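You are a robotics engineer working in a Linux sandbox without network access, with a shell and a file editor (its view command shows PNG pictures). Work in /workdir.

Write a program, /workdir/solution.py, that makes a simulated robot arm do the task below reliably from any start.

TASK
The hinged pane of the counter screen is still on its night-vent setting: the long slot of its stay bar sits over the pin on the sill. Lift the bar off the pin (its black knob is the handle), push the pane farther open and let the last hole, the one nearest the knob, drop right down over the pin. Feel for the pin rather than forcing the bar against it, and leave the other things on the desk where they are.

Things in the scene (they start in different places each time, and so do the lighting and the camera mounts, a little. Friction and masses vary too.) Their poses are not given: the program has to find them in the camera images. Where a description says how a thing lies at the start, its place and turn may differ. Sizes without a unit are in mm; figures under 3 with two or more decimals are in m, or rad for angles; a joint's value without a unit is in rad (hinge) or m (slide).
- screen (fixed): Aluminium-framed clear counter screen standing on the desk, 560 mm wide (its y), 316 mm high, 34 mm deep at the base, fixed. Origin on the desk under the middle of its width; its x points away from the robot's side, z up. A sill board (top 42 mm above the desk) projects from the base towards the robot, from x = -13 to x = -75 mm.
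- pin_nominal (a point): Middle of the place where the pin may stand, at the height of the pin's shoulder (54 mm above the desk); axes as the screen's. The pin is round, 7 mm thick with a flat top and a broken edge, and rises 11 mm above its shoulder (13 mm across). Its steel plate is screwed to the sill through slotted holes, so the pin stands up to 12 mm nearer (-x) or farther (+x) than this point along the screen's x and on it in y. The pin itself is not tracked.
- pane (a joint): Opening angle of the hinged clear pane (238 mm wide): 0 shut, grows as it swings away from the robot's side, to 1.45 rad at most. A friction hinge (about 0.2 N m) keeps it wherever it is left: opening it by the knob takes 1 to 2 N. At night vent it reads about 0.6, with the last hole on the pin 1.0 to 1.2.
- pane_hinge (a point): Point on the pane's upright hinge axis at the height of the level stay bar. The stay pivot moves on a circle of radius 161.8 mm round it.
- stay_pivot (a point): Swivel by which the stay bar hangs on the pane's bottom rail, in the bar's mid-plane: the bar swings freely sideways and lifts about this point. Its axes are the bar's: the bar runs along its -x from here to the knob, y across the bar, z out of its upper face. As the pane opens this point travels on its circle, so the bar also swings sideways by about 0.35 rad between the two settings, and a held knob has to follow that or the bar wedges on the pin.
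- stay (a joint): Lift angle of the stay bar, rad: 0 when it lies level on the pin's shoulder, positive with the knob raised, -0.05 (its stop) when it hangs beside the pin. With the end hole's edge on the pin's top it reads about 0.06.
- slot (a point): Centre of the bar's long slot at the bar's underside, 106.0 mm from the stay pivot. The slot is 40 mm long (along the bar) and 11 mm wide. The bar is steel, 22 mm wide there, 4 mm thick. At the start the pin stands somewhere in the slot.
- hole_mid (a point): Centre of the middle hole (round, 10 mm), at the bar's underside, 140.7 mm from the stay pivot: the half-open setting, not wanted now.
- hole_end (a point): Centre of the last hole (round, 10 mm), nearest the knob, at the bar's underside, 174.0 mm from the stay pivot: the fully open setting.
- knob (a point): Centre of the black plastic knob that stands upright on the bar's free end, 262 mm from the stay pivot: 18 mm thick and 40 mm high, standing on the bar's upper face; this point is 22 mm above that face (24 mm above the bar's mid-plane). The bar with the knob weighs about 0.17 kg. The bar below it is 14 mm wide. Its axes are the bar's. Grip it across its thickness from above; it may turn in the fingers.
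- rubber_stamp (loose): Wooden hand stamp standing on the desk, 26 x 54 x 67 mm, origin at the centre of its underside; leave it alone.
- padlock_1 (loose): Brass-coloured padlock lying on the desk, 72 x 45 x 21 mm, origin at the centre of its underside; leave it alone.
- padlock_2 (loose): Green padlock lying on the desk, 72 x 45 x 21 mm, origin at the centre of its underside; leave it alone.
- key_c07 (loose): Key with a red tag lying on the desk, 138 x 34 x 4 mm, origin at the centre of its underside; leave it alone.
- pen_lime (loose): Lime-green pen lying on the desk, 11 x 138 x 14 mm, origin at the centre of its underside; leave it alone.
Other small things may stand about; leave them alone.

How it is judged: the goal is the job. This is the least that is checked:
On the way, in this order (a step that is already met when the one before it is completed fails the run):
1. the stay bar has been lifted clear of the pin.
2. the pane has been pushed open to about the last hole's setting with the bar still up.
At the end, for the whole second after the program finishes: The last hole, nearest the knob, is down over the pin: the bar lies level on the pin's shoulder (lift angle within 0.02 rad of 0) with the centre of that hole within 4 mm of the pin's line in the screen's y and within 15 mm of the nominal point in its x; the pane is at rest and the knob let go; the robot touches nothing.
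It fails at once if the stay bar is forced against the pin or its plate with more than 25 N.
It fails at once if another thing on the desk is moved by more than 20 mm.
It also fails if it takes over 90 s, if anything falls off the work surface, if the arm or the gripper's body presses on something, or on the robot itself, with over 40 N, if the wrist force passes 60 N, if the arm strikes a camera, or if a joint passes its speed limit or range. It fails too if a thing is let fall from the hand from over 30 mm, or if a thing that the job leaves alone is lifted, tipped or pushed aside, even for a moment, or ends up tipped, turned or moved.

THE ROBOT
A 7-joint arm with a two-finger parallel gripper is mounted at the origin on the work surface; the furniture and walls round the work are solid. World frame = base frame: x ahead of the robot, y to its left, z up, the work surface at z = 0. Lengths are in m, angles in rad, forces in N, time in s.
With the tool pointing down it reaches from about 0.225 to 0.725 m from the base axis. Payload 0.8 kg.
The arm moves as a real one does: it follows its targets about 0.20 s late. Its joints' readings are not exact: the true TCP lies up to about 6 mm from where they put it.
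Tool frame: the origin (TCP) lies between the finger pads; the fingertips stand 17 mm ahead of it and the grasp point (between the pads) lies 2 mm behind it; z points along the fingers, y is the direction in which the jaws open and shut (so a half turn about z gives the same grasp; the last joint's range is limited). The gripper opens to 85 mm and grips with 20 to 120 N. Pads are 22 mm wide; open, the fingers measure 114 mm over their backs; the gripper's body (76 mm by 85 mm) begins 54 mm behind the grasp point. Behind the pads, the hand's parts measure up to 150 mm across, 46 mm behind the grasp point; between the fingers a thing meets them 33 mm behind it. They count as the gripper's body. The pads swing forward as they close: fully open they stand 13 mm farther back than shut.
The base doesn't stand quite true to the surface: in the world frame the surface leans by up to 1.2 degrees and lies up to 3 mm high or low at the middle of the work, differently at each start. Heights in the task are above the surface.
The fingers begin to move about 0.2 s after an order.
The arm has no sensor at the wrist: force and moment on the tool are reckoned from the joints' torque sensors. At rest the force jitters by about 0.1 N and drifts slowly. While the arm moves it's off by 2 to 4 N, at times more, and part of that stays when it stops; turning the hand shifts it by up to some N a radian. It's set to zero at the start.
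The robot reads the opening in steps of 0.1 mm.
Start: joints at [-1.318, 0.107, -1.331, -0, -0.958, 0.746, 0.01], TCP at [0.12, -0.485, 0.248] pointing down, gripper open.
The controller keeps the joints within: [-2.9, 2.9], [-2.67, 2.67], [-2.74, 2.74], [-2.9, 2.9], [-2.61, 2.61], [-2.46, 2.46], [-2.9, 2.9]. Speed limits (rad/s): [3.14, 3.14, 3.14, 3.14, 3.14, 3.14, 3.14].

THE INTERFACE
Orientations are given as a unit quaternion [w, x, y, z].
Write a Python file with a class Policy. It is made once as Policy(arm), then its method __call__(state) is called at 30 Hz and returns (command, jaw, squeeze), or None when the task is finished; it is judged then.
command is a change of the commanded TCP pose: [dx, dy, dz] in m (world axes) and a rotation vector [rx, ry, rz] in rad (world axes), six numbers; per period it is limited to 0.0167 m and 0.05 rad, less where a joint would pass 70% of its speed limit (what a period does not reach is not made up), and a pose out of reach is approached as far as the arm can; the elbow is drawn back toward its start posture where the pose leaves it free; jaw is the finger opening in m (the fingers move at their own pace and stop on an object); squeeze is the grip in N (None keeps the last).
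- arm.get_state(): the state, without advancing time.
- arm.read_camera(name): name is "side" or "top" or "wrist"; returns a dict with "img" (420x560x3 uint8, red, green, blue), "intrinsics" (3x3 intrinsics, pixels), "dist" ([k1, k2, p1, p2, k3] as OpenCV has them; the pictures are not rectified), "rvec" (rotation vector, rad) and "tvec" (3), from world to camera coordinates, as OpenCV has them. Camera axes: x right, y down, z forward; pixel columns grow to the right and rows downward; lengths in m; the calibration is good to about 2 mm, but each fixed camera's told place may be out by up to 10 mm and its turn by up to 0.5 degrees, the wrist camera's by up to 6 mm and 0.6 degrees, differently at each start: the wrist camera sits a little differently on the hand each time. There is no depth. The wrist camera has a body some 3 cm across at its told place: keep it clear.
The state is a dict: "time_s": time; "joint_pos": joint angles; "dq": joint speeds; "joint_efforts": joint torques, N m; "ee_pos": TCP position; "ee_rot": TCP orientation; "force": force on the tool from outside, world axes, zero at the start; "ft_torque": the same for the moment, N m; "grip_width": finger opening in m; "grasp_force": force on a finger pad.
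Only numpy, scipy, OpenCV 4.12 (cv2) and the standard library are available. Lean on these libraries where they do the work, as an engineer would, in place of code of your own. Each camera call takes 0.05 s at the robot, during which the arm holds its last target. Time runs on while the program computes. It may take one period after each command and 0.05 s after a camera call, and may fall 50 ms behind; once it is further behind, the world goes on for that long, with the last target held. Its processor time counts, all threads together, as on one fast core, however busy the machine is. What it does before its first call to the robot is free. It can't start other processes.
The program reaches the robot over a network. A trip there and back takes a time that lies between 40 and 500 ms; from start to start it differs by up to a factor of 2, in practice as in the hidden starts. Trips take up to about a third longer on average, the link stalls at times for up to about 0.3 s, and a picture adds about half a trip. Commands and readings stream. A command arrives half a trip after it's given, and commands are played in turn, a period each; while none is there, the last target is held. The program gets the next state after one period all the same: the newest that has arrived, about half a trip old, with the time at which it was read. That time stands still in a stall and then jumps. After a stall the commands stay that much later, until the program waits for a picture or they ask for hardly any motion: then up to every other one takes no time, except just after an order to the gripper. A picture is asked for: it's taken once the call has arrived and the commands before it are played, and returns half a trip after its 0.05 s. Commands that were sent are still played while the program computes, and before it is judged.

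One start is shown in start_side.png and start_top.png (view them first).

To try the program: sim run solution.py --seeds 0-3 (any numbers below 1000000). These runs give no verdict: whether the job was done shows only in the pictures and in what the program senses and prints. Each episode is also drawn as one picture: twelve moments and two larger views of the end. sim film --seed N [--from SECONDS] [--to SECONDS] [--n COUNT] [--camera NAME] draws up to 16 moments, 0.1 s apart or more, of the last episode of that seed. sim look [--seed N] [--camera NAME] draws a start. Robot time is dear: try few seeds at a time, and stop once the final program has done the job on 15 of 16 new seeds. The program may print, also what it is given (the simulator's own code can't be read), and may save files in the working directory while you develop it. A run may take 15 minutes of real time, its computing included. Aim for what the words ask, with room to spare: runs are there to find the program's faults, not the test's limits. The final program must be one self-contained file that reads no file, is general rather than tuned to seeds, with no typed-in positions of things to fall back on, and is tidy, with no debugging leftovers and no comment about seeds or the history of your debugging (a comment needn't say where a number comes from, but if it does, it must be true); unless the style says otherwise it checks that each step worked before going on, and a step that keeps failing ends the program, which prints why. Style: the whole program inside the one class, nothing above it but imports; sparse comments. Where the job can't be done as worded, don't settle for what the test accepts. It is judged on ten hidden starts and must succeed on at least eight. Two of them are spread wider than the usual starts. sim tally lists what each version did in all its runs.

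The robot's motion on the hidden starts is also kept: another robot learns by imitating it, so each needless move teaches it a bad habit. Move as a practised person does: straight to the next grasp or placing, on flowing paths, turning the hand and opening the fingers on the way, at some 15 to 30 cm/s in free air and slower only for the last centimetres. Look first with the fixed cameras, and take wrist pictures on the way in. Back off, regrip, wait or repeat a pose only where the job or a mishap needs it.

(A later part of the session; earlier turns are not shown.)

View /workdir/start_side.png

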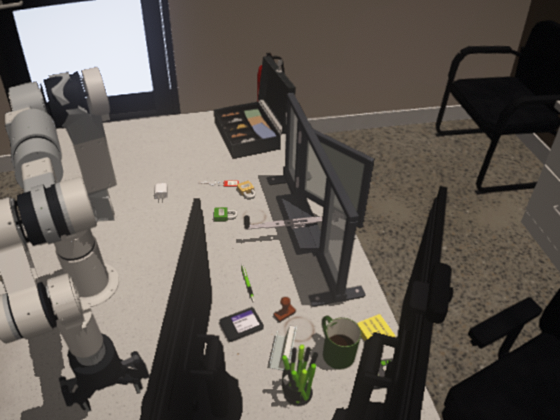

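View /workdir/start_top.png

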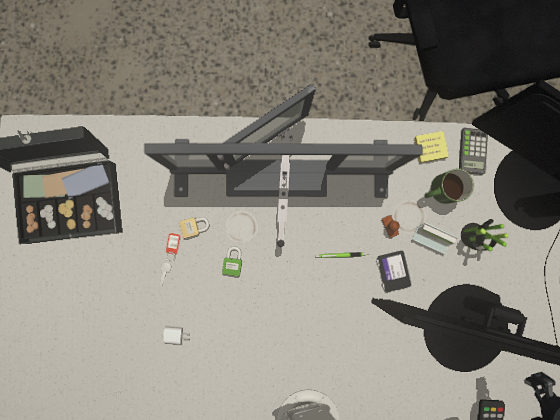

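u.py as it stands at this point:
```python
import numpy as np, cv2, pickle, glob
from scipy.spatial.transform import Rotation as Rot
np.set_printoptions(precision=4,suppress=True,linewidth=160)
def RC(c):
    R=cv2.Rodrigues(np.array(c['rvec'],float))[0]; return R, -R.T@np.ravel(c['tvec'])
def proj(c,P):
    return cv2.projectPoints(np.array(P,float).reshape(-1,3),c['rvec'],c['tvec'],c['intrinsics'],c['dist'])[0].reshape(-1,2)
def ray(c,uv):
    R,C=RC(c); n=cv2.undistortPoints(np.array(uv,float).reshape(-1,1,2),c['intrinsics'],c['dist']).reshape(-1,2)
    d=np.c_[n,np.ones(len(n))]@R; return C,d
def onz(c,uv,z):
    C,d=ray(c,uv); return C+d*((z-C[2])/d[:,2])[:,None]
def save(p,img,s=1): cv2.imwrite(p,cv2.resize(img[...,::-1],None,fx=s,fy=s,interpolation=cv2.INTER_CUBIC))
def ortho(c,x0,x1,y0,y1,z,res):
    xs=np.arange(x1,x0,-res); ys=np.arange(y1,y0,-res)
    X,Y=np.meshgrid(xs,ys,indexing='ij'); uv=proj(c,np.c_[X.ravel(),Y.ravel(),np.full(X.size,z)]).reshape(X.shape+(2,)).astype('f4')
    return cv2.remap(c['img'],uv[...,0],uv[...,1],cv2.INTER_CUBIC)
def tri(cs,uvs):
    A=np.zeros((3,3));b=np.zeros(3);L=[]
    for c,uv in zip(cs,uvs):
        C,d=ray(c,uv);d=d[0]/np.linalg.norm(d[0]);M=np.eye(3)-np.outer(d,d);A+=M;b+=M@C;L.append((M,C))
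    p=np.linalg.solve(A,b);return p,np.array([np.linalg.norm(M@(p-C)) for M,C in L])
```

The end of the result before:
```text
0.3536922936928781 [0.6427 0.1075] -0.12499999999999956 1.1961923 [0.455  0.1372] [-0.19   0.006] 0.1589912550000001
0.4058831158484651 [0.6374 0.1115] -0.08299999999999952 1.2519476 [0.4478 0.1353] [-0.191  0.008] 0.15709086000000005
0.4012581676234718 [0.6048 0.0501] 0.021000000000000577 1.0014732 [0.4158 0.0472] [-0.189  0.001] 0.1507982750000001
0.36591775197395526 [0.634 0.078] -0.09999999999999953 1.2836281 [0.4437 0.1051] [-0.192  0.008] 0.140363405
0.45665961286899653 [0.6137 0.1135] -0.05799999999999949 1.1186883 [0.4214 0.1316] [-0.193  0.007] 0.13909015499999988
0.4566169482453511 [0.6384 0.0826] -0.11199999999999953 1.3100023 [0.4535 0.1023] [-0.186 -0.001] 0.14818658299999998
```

```bash
cd /workdir; cat > probe1_tail.py <<'E'

    def snap(self, tag, name="wrist"):
        shot = self.arm.read_camera(name)
        self.rec["shots"].append((tag, shot, self.arm.get_state(), self.pos.copy(), self.rot.as_quat()))
        return self.prep(shot)

    def run(self):
        import pickle, time
        self.rec = dict(shots=[], log=[])
        self.pos = np.array(self.state["ee_pos"])
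        self.rot = Rotation.from_quat(self.state["ee_rot"], scalar_first=True)
        for c in self.job():
            self.rec["log"].append((self.state, self.pos.copy(), self.rot.as_quat()))
            yield c
        pickle.dump(self.rec, open("d/p1_%d.pkl" % (time.time() * 10), "wb"))

    def job(self):
        cam = self.snap("top", "top")
        s, xy, yaw = self.find_screen(cam)
        k, knob = self.find_knob(cam, xy + self.turn(yaw) @ [-0.19, 0], yaw, 0.09, (0.05, 0.05))
        print(s, xy, yaw, k, knob)
        self.rec["fit"] = (xy, yaw, knob)
        self.jaw = 0.05
        h = yaw - 0.06
        d = self.turn(h)[:, 0]
        view = np.r_[knob + 0.03 * d, 0.17]
        yield from self.glide([(0.14, -0.28, 0.42), (0.2, 0.03, 0.42), view], self.hand(h, -0.25), 0.3, 0.7)
        self.snap("moving")
        yield from self.wait(0.5)
        self.snap("still")
        yield from self.glide([np.r_[knob + 0.08 * d, 0.135]], self.hand(h, 0), 0.15)
        yield from self.wait(0.5)
        self.snap("near")
E
cat base.py probe1_tail.py > probe1.py; sim run probe1.py --seeds 0-2; ls pics d
```

```text
seed 0: ran (8.67 s, 0.13 s of it while the program computed)
  peaks (forces smoothed over 0.04 s; joint_speed as a share of its limit): {'wrist_N': 0.84, 'joint_speed': 0.47}
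  printed:
    0.3536922936928781 [0.6427373  0.10751057] -0.12499999999999956 1.1961923 [0.45496779 0.13715196]
seed 1: ran (8.92 s, 0.15 s of it while the program computed)
  peaks (forces smoothed over 0.04 s; joint_speed as a share of its limit): {'wrist_N': 0.85, 'joint_speed': 0.47}
  printed:
    0.4058831158484651 [0.63744388 0.11149985] -0.08299999999999952 1.2519476 [0.44776464 0.13530712]
seed 2: ran (8.92 s, 0.14 s of it while the program computed)
  peaks (forces smoothed over 0.04 s; joint_speed as a share of its limit): {'wrist_N': 0.83, 'joint_speed': 0.47}
  printed:
    0.36591775197395526 [0.63395662 0.07799967] -0.09999999999999953 1.2836281 [0.44371448 0.10512772]
seed 0 drawn, picture: /workdir/pics/film_9_0.png
seed 1 drawn, picture: /workdir/pics/film_9_1.png
seed 2 drawn, picture: /workdir/pics/film_9_2.png
3 run
d:
p0_0_72864.pkl
p0_1_73118.pkl
p0_2_75770.pkl
p0_3_75873.pkl
p0_4_77209.pkl
p0_5_77223.pkl
p1_17992141247.pkl
p1_17992141248.pkl
p1_17992141252.pkl

pics:
film_9_0.png
film_9_1.png
film_9_2.png
look_1.png
look_2.png
look_3.png
look_4.png
```

```bash
cd /workdir; python3 -c "
from u import *
rows=[]
for f in sorted(glob.glob('d/p1*')):
    r=pickle.load(open(f,'rb'))
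    rows.append(np.hstack([s[1]['img'] for s in r['shots'][1:]]))
    for s in r['shots']:
        st=s[2];print(s[0],st['time_s'],st['ee_pos'],s[3],st['force'],RC(s[1])[1],(Rot.from_quat(st['ee_rot'],scalar_first=True)*Rot.from_quat(s[4]).inv()).as_rotvec())
save('/tmp/a.png',np.vstack(rows),1.15)
for st,p,q in r['log'][::6]: print('%.2f'%st['time_s'],st['ee_pos'],p,st['force'],st['joint_pos'].round(2),st['grip_width'])
"
```

View /tmp/a.png

View /workdir/pics/film_9_0.png

```text
top 0.325 [ 0.1194 -0.4802  0.2424] [ 0.1194 -0.4802  0.2424] [-0.0635 -0.448   0.0554] [0.4786 0.1045 1.3936] [0.     0.     0.0001]
moving 4.4 [0.4836 0.1262 0.1773] [0.4845 0.1316 0.17  ] [-5.9241 -1.2753 -3.4433] [0.5228 0.1185 0.3222] [-0.0028 -0.0138 -0.0023]
still 5.3917 [0.4852 0.1267 0.1759] [0.4845 0.1316 0.17  ] [-6.0649 -1.5013 -2.948 ] [0.5293 0.1214 0.3184] [-0.0038 -0.0146 -0.0001]
near 7.2333 [0.5348 0.1175 0.1411] [0.5336 0.1224 0.135 ] [-6.9983 -0.313  -1.1171] [0.6119 0.1062 0.2684] [-0.0037 -0.0159  0.0001]
top 0.375 [ 0.1193 -0.4803  0.2424] [ 0.1193 -0.4803  0.2424] [-0.0847  0.1714 -0.2004] [0.4958 0.1123 1.3839] [ 0.     -0.      0.0001]
moving 4.4917 [0.4768 0.1259 0.1773] [0.4775 0.131  0.17  ] [-0.5785  5.1436 -0.8459] [0.5161 0.1199 0.3225] [-0.0023 -0.0141 -0.0016]
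still 5.5417 [0.4784 0.126  0.1759] [0.4775 0.131  0.17  ] [-0.545   5.3628  0.0242] [0.5226 0.1227 0.3184] [-0.0031 -0.0148 -0.0001]
near 7.4583 [0.5282 0.119  0.1411] [0.5269 0.1239 0.135 ] [2.9557 5.3494 0.6795] [0.6057 0.1109 0.2684] [-0.003  -0.0159  0.0003]
top 0.3833 [ 0.1195 -0.4801  0.2424] [ 0.1194 -0.4802  0.2424] [ 0.029 -0.338 -0.109] [0.4577 0.0817 1.4155] [-0.     -0.0001  0.0002]
moving 4.4667 [0.4728 0.0954 0.1771] [0.4733 0.1003 0.17  ] [2.1583 1.042  2.3713] [0.5116 0.0893 0.3226] [-0.0026 -0.0145 -0.0011]
still 5.5333 [0.4742 0.0952 0.176 ] [0.4733 0.1003 0.17  ] [2.3362 1.2195 3.0774] [0.5183 0.0911 0.3184] [-0.0033 -0.0151 -0.0005]
near 7.4583 [0.5238 0.0873 0.1411] [0.5227 0.0924 0.135 ] [ 0.0824  0.8929 -0.0276] [0.6011 0.0779 0.2684] [-0.0034 -0.016  -0.    ]
0.00 [ 0.1194 -0.4802  0.2424] [ 0.1194 -0.4802  0.2424] [0. 0. 0.] [-1.32  0.11 -1.34  0.   -0.96  0.75  0.01] 0.08544
0.72 [ 0.1195 -0.4802  0.2426] [ 0.1198 -0.4762  0.2459] [ 0.3345 -0.1456 -0.1978] [-1.32  0.11 -1.34  0.   -0.96  0.75  0.01] 0.08544
0.93 [ 0.1195 -0.4802  0.2426] [ 0.1224 -0.453   0.2649] [ 0.1999 -0.0713 -0.0987] [-1.32  0.11 -1.34  0.   -0.96  0.75  0.01] 0.08544
1.12 [ 0.1194 -0.4802  0.2432] [ 0.1282 -0.408   0.2961] [ 0.0423 -0.7412  0.0788] [-1.32  0.1  -1.34  0.   -0.96  0.75  0.01] 0.07764
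1.32 [ 0.1203 -0.4761  0.255 ] [ 0.1368 -0.3555  0.3244] [-0.3632 -0.8321  0.2411] [-1.31  0.08 -1.34  0.   -0.97  0.75 -0.  ] 0.05052
1.52 [ 0.1241 -0.4485  0.2788] [ 0.1483 -0.3004  0.3462] [ 1.3961 -1.7735 -0.8188] [-1.3  -0.01 -1.38  0.01 -1.01  0.75 -0.03] 0.05004
1.72 [ 0.1305 -0.4055  0.3092] [ 0.1632 -0.2438  0.3607] [-1.2391 -0.941  -1.2422] [-1.26 -0.14 -1.43  0.02 -1.07  0.75 -0.07] 0.05004
1.93 [ 0.1398 -0.3526  0.3371] [ 0.1823 -0.187   0.3673] [ 0.5269 -0.2149 -0.0505] [-1.21 -0.29 -1.48  0.03 -1.14  0.76 -0.1 ] 0.05004
2.12 [ 0.1519 -0.2976  0.3581] [ 0.2061 -0.1317  0.3656] [-0.431  -1.263  -0.3773] [-1.13 -0.43 -1.52  0.04 -1.21  0.76 -0.1 ] 0.05004
2.33 [ 0.1676 -0.2406  0.3716] [ 0.2348 -0.0797  0.3555] [-1.3715  0.2653  2.0913] [-1.   -0.55 -1.56  0.04 -1.27  0.76 -0.05] 0.05004
2.52 [ 0.1879 -0.1833  0.377 ] [ 0.268  -0.0328  0.3373] [ 0.1248  0.6625 -1.9548] [-0.81 -0.65 -1.6   0.04 -1.32  0.75  0.05] 0.05004
2.71 [ 0.2097 -0.1336  0.3745] [0.305  0.0076 0.3122] [ 0.3835 -1.2852  2.0249] [-0.57 -0.72 -1.64  0.02 -1.34  0.73  0.2 ] 0.05004
2.93 [ 0.2408 -0.0769  0.3616] [0.345  0.0407 0.2815] [-0.1235  0.5966 -1.9815] [-0.25 -0.74 -1.69 -0.03 -1.34  0.69  0.4 ] 0.05004
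3.12 [ 0.2729 -0.0339  0.344 ] [0.3868 0.0669 0.2468] [ 0.1574 -0.704  -0.3821] [-0.01 -0.71 -1.73 -0.06 -1.3   0.65  0.54] 0.05004
3.33 [0.3103 0.0054 0.3183] [0.4291 0.0862 0.2099] [ 1.1571 -0.4767  1.7033] [ 0.15 -0.65 -1.77 -0.09 -1.24  0.6   0.61] 0.05004
3.52 [0.3505 0.0382 0.2873] [0.4615 0.0971 0.1808] [ 0.929  -1.8899  1.3894] [ 0.24 -0.55 -1.79 -0.11 -1.16  0.54  0.63] 0.05004
3.73 [0.3924 0.064  0.2522] [0.4727 0.1002 0.1706] [-0.6133 -0.2912  0.4316] [ 0.29 -0.43 -1.81 -0.11 -1.07  0.49  0.6 ] 0.05004
4.48 [0.473  0.0954 0.1771] [0.4733 0.1003 0.17  ] [2.204  0.9648 2.4125] [ 0.31 -0.17 -1.79 -0.12 -0.9   0.39  0.49] 0.05004
4.70 [0.4739 0.0953 0.1763] [0.4733 0.1003 0.17  ] [2.1211 1.017  3.0114] [ 0.3  -0.16 -1.79 -0.12 -0.9   0.39  0.49] 0.05004
4.90 [0.474  0.0952 0.176 ] [0.4733 0.1003 0.17  ] [2.3882 1.1833 2.8245] [ 0.3  -0.16 -1.79 -0.12 -0.9   0.39  0.49] 0.05004
5.66 [0.4742 0.0952 0.176 ] [0.4751 0.1001 0.1688] [2.4166 1.2114 3.1335] [ 0.3  -0.16 -1.79 -0.12 -0.89  0.39  0.49] 0.05004
5.86 [0.4742 0.0952 0.176 ] [0.4902 0.0976 0.1581] [2.2927 1.1179 3.0898] [ 0.3  -0.16 -1.79 -0.12 -0.9   0.39  0.49] 0.05004
6.05 [0.4743 0.0951 0.1758] [0.5127 0.094  0.1421] [1.7774 1.4437 3.1129] [ 0.3  -0.16 -1.79 -0.12 -0.9   0.39  0.49] 0.05004
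6.26 [0.4794 0.0944 0.1729] [0.5223 0.0924 0.1353] [2.5211 0.5037 2.3474] [ 0.29 -0.12 -1.75 -0.11 -0.89  0.41  0.47] 0.05004
6.46 [0.4968 0.0914 0.1604] [0.5227 0.0924 0.135 ] [-1.2396  0.5148  0.3475] [ 0.24  0.01 -1.64 -0.07 -0.87  0.48  0.41] 0.05004
6.66 [0.5153 0.0876 0.1451] [0.5227 0.0924 0.135 ] [-0.5561  0.5397 -0.2606] [ 0.2   0.16 -1.51 -0.03 -0.85  0.56  0.36] 0.05004
6.86 [0.5221 0.0863 0.139 ] [0.5227 0.0924 0.135 ] [ 0.9765  0.5374 -0.4608] [ 0.18  0.22 -1.46 -0.01 -0.85  0.6   0.34] 0.05004
```

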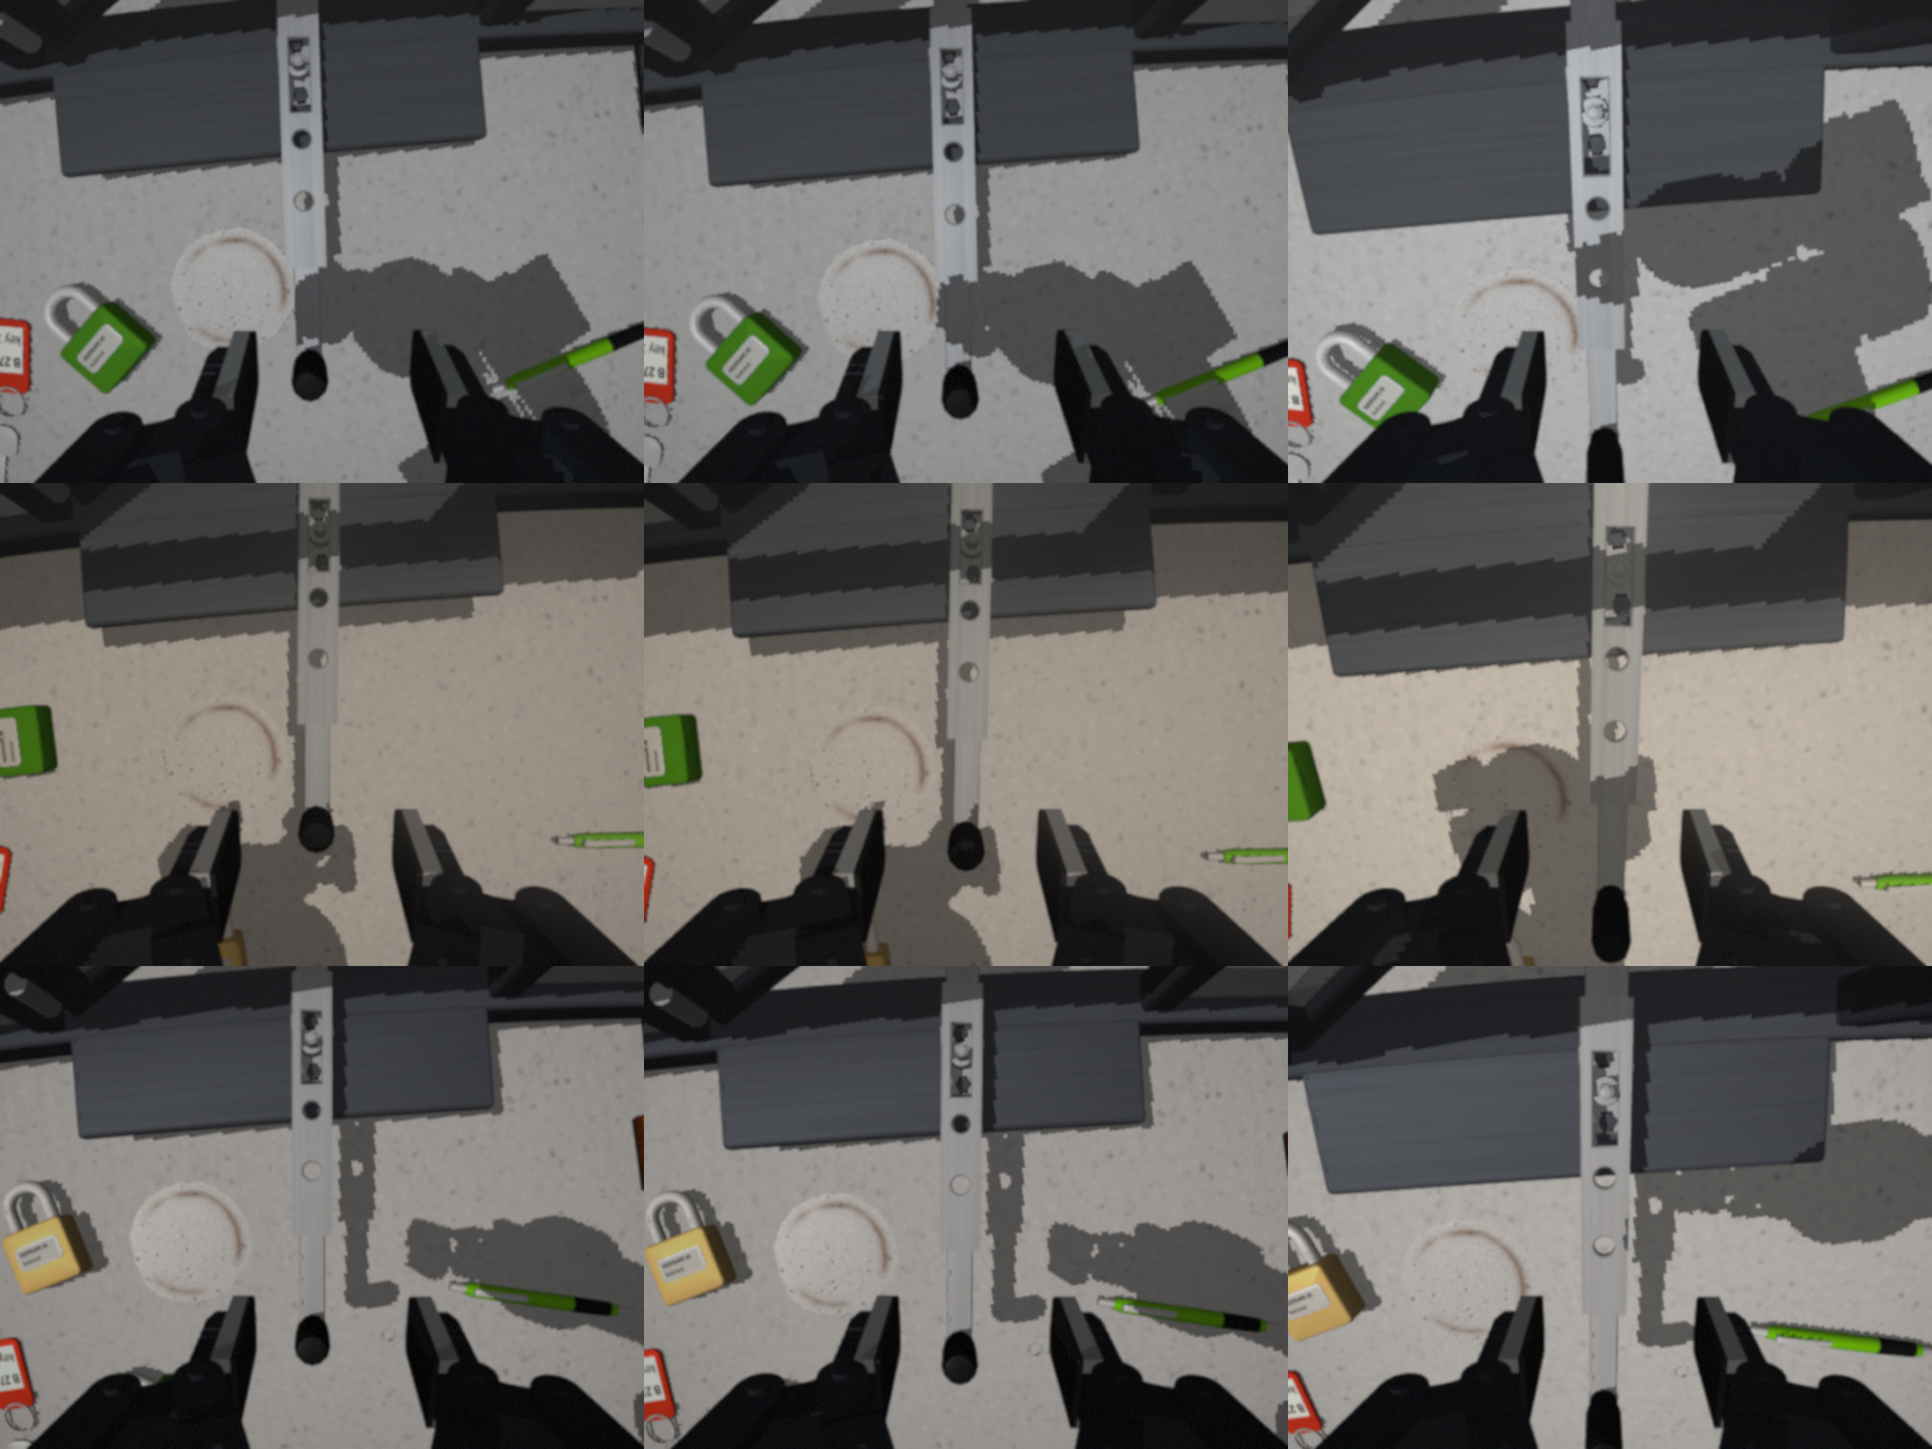

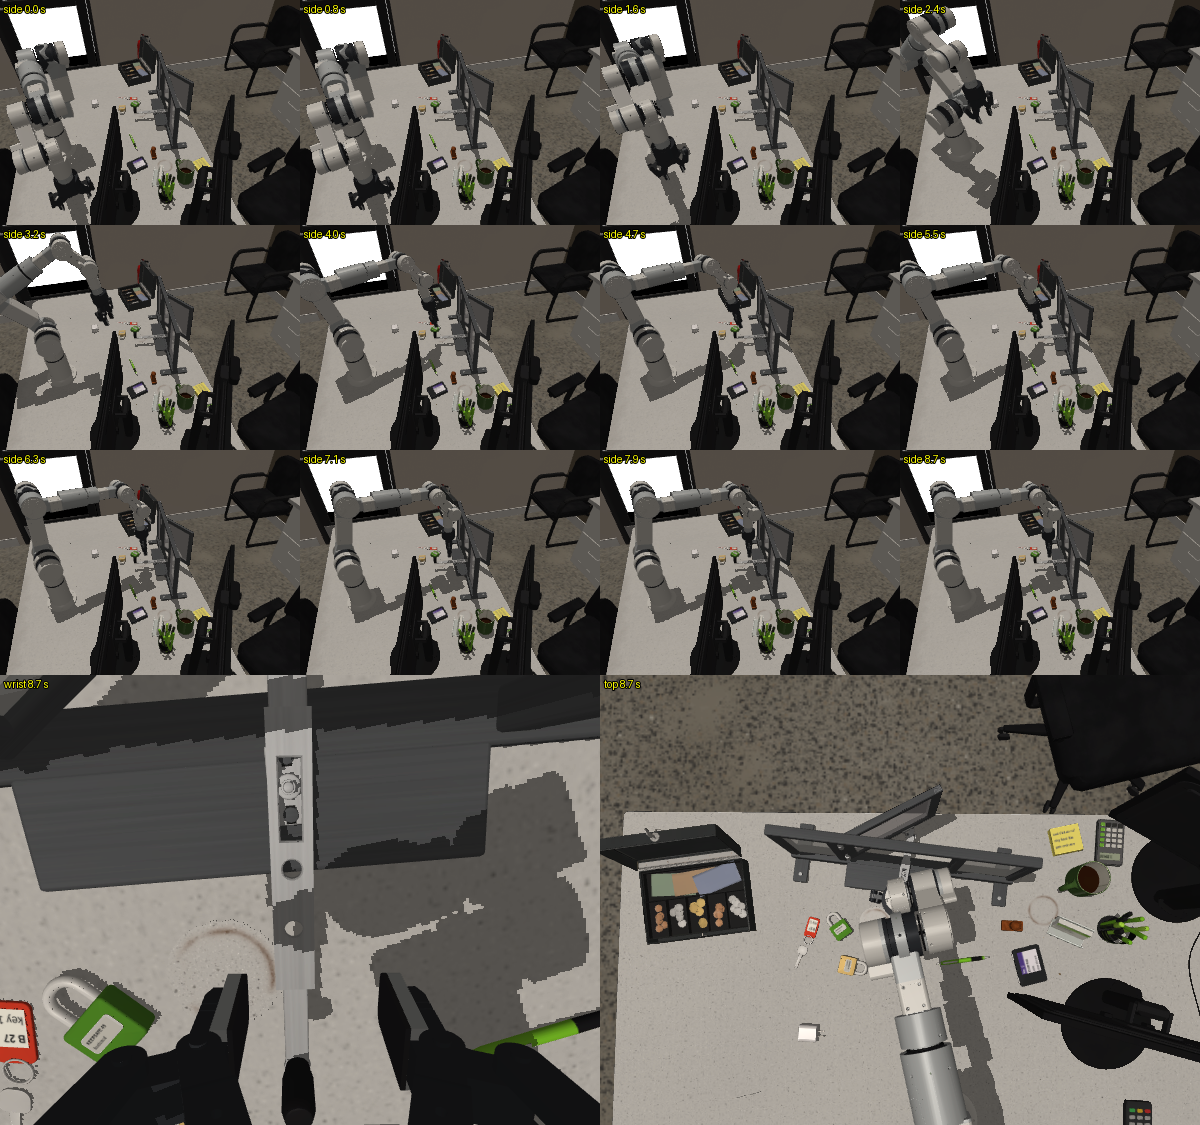

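```bash
cd /workdir; python3 -c "
from u import *
rows=[]
for f in sorted(glob.glob('d/p1*')):
    r=pickle.load(open(f,'rb'));xy,yaw,kn=r['fit']
    for s in r['shots'][2:]:
        c=s[1];uv=proj(c,[*(xy+Rot.from_euler('z',yaw).as_matrix()[:2,:2]@[-.05,0]),.058])[0].astype(int)
        v=max(uv[1]-70,0);im=c['img'][v:v+140,uv[0]-45:uv[0]+45].astype('f4');im=np.clip(im*230/im.max(),0,255).astype('u1')
        rows.append(im)
save('/tmp/a.png',np.vstack([np.hstack(rows[::2]),np.hstack(rows[1::2])]),6)
"
```

View /tmp/a.png

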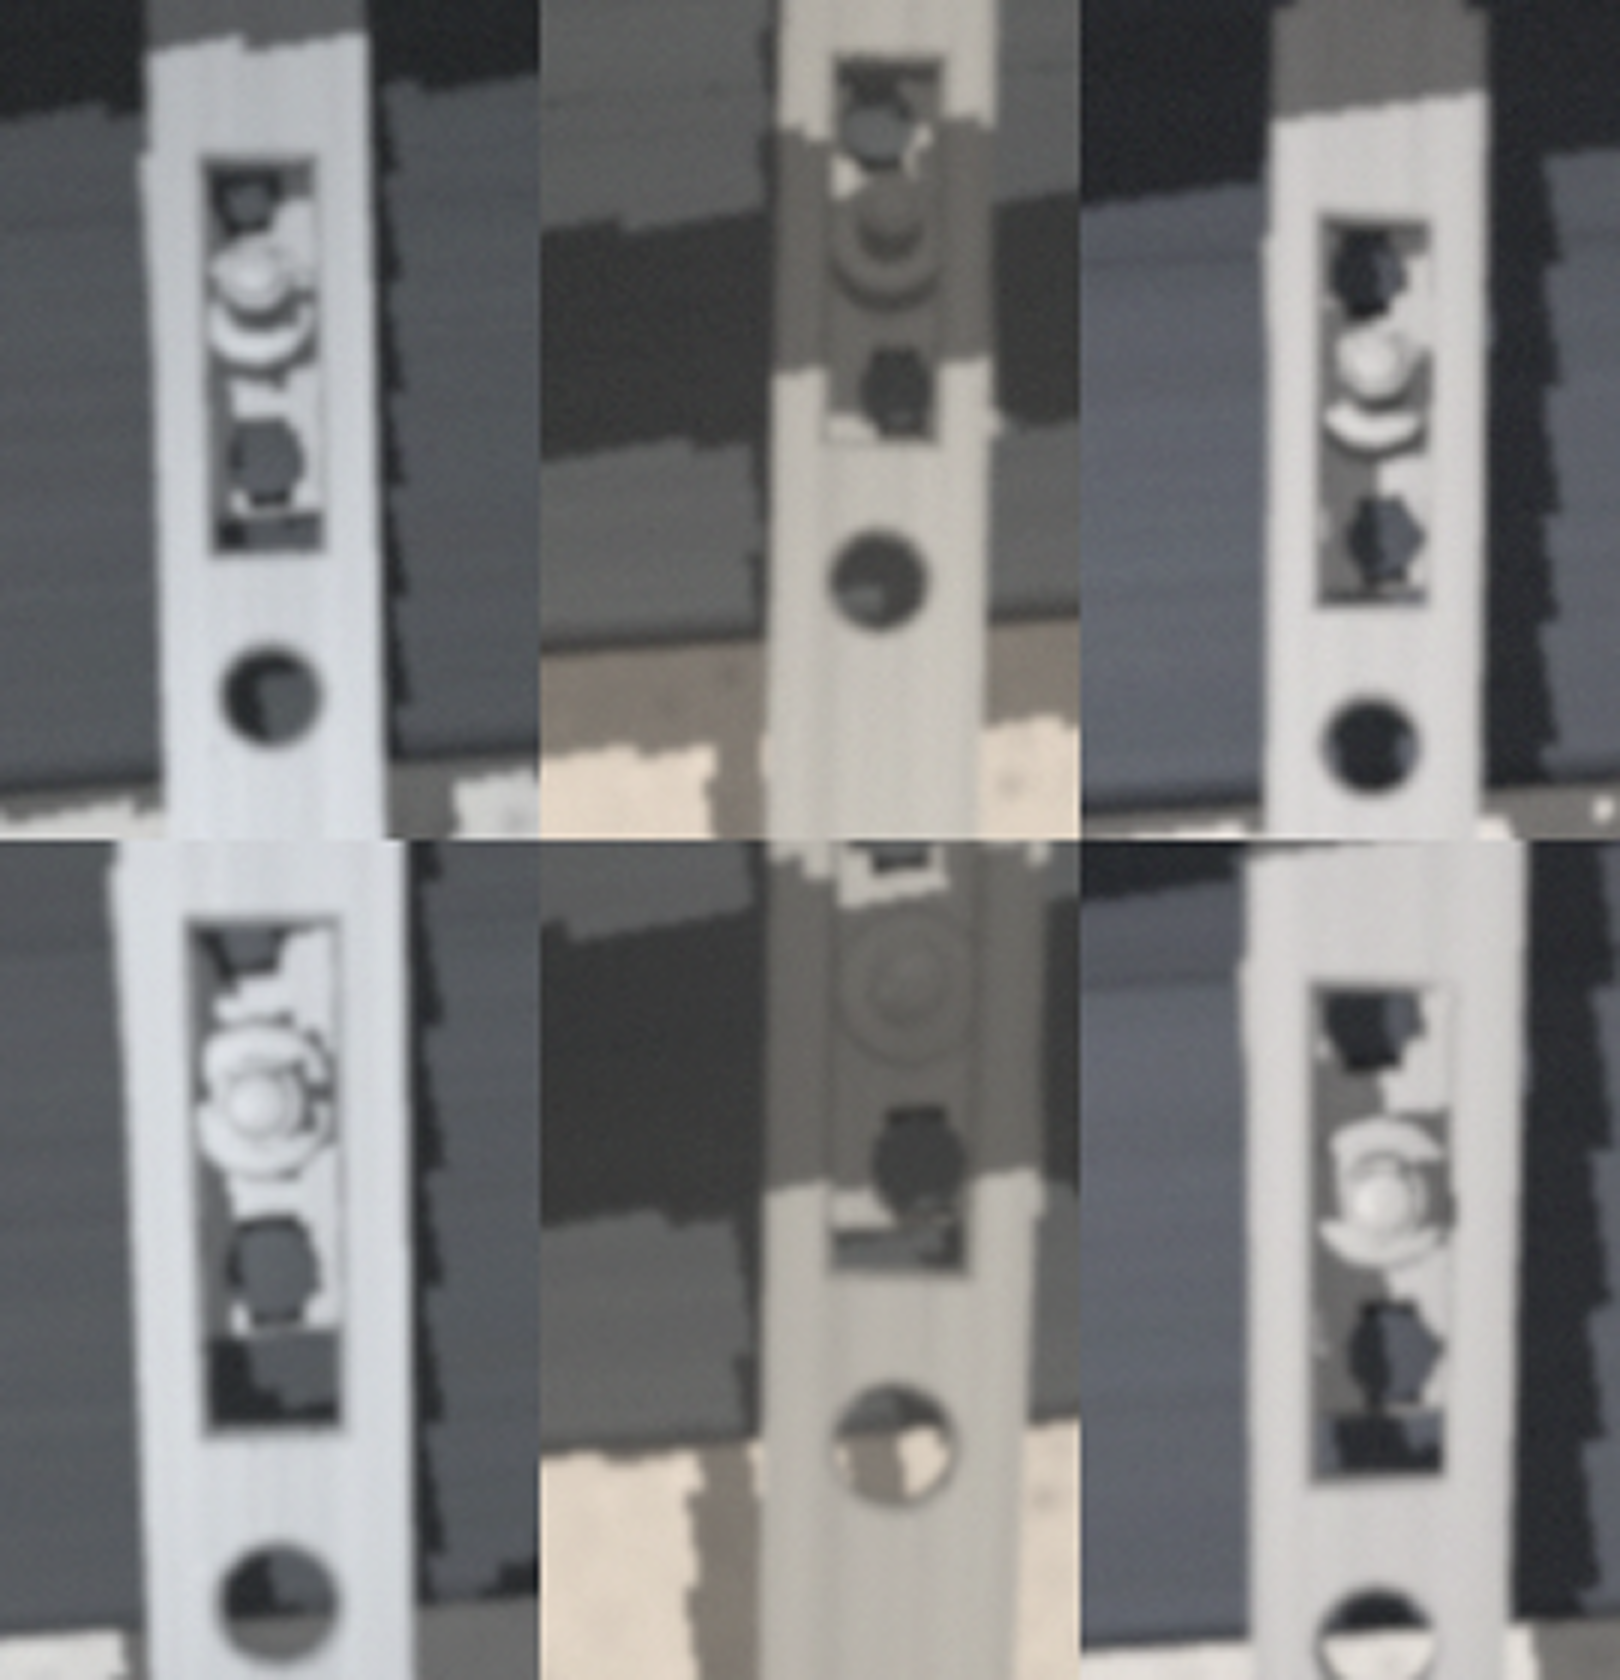

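```bash
cd /workdir; cat > t4.py <<'E'
from u import *
rows=[]
for f in sorted(glob.glob('d/p1*')):
    r=pickle.load(open(f,'rb'));s=r['shots'][2];c=s[1];st=s[2]
    Rt=Rot.from_quat(st['ee_rot'],scalar_first=True)
    im=c['img'][260:420,150:430];im=(255*(im/255.)**.55).astype('u1');im=cv2.resize(im,None,fx=4,fy=4,interpolation=cv2.INTER_CUBIC)
    for sg in(-1,1):
        P=np.array([[.011,.025,-.022],[.011,.025,.014],[-.011,.025,.014],[-.011,.025,-.022],[.011,.032,.014]])*[1,sg,1]
        uv=proj(c,Rt.apply(P)+st['ee_pos']);print(uv.ravel())
        for p in uv: cv2.circle(im,tuple(((p-[150,260]+.5)*4).astype(int)),3,(255,0,0),-1)
    rows.append(im)
save('/tmp/a.png',np.vstack(rows))
E
python3 t4.py
```

View /tmp/a.png

```text
[200.1983 326.8025 216.7822 271.6109 219.5668 322.7293 204.9623 387.3105 197.9617 271.5302]
[372.6322 326.6244 351.8922 271.5601 348.3965 322.6382 366.6628 387.0619 370.6486 271.4652]
[200.4309 326.6394 216.9709 271.4682 219.7384 322.5999 205.1702 387.1682 198.1468 271.385 ]
[372.8957 326.483  352.0998 271.4372 348.5851 322.5261 366.898  386.9372 370.8578 271.3452]
[200.1599 326.7318 216.7507 271.5368 219.5344 322.6644 204.9238 387.2523 197.9268 271.4555]
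[372.6295 326.5592 351.8833 271.4913 348.3834 322.5775 366.6539 387.0077 370.6425 271.3972]
```

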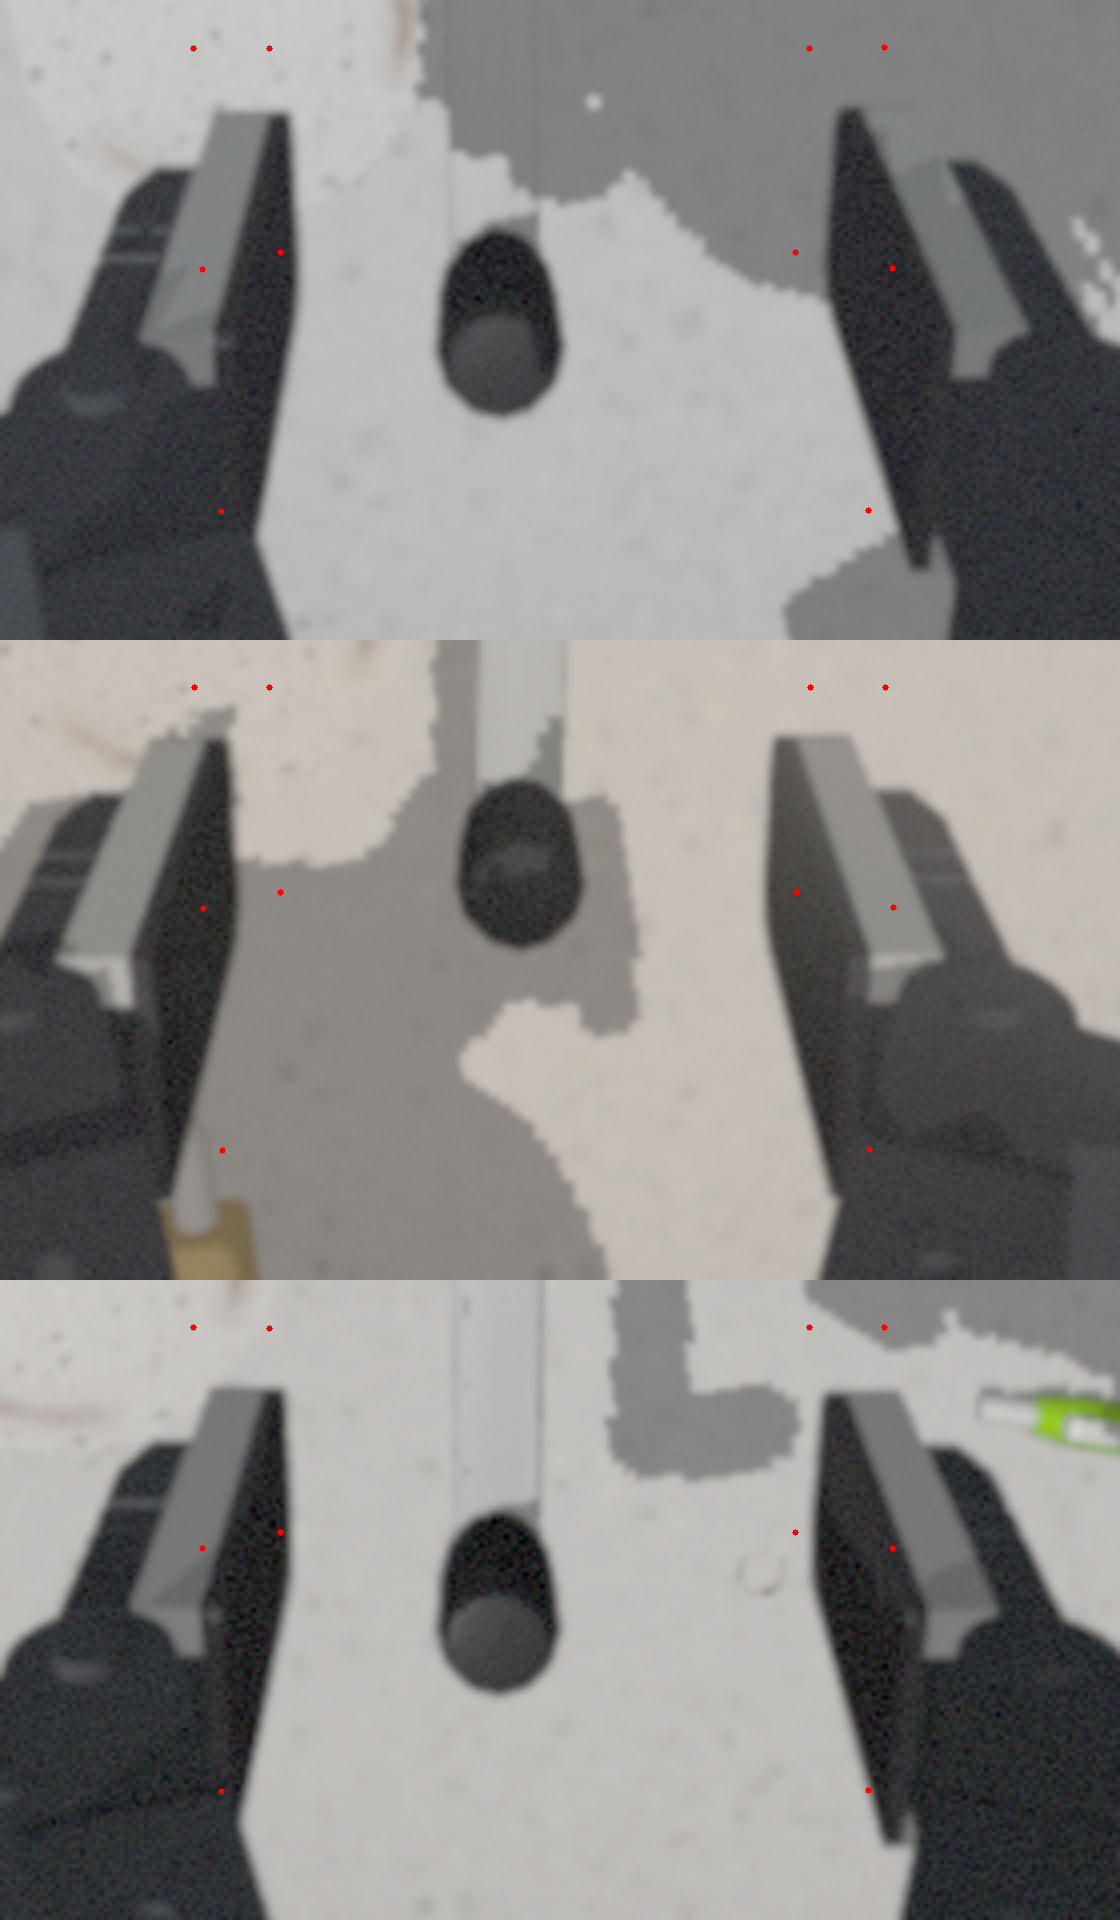

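```bash
cd /workdir; cat > t5.py <<'E'
from u import *
rows=[]
for f in sorted(glob.glob('d/p0*')):
    r=pickle.load(open(f,'rb'));c=r['wrist'];st=r['st']
    Rt=Rot.from_quat(st['ee_rot'],scalar_first=True)
    im=c['img'][260:420,90:490];im=(255*(im/255.)**.55).astype('u1');im=cv2.resize(im,None,fx=2.4,fy=2.4,interpolation=cv2.INTER_CUBIC)
    for sg in(-1,1):
        P=np.array([[.011,.0427,-.033],[.011,.0427,.004],[-.011,.0427,.004],[-.011,.0427,-.033]])*[1,sg,1]
        uv=proj(c,Rt.apply(P)+st['ee_pos'])
        for p in uv: cv2.circle(im,tuple(((p-[90,260]+.5)*2.4).astype(int)),3,(255,0,0),-1)
    rows.append(im)
save('/tmp/a.png',np.vstack([np.hstack(rows[i:i+2]) for i in (0,2,4)]))
E
python3 t5.py
```

View /tmp/a.png

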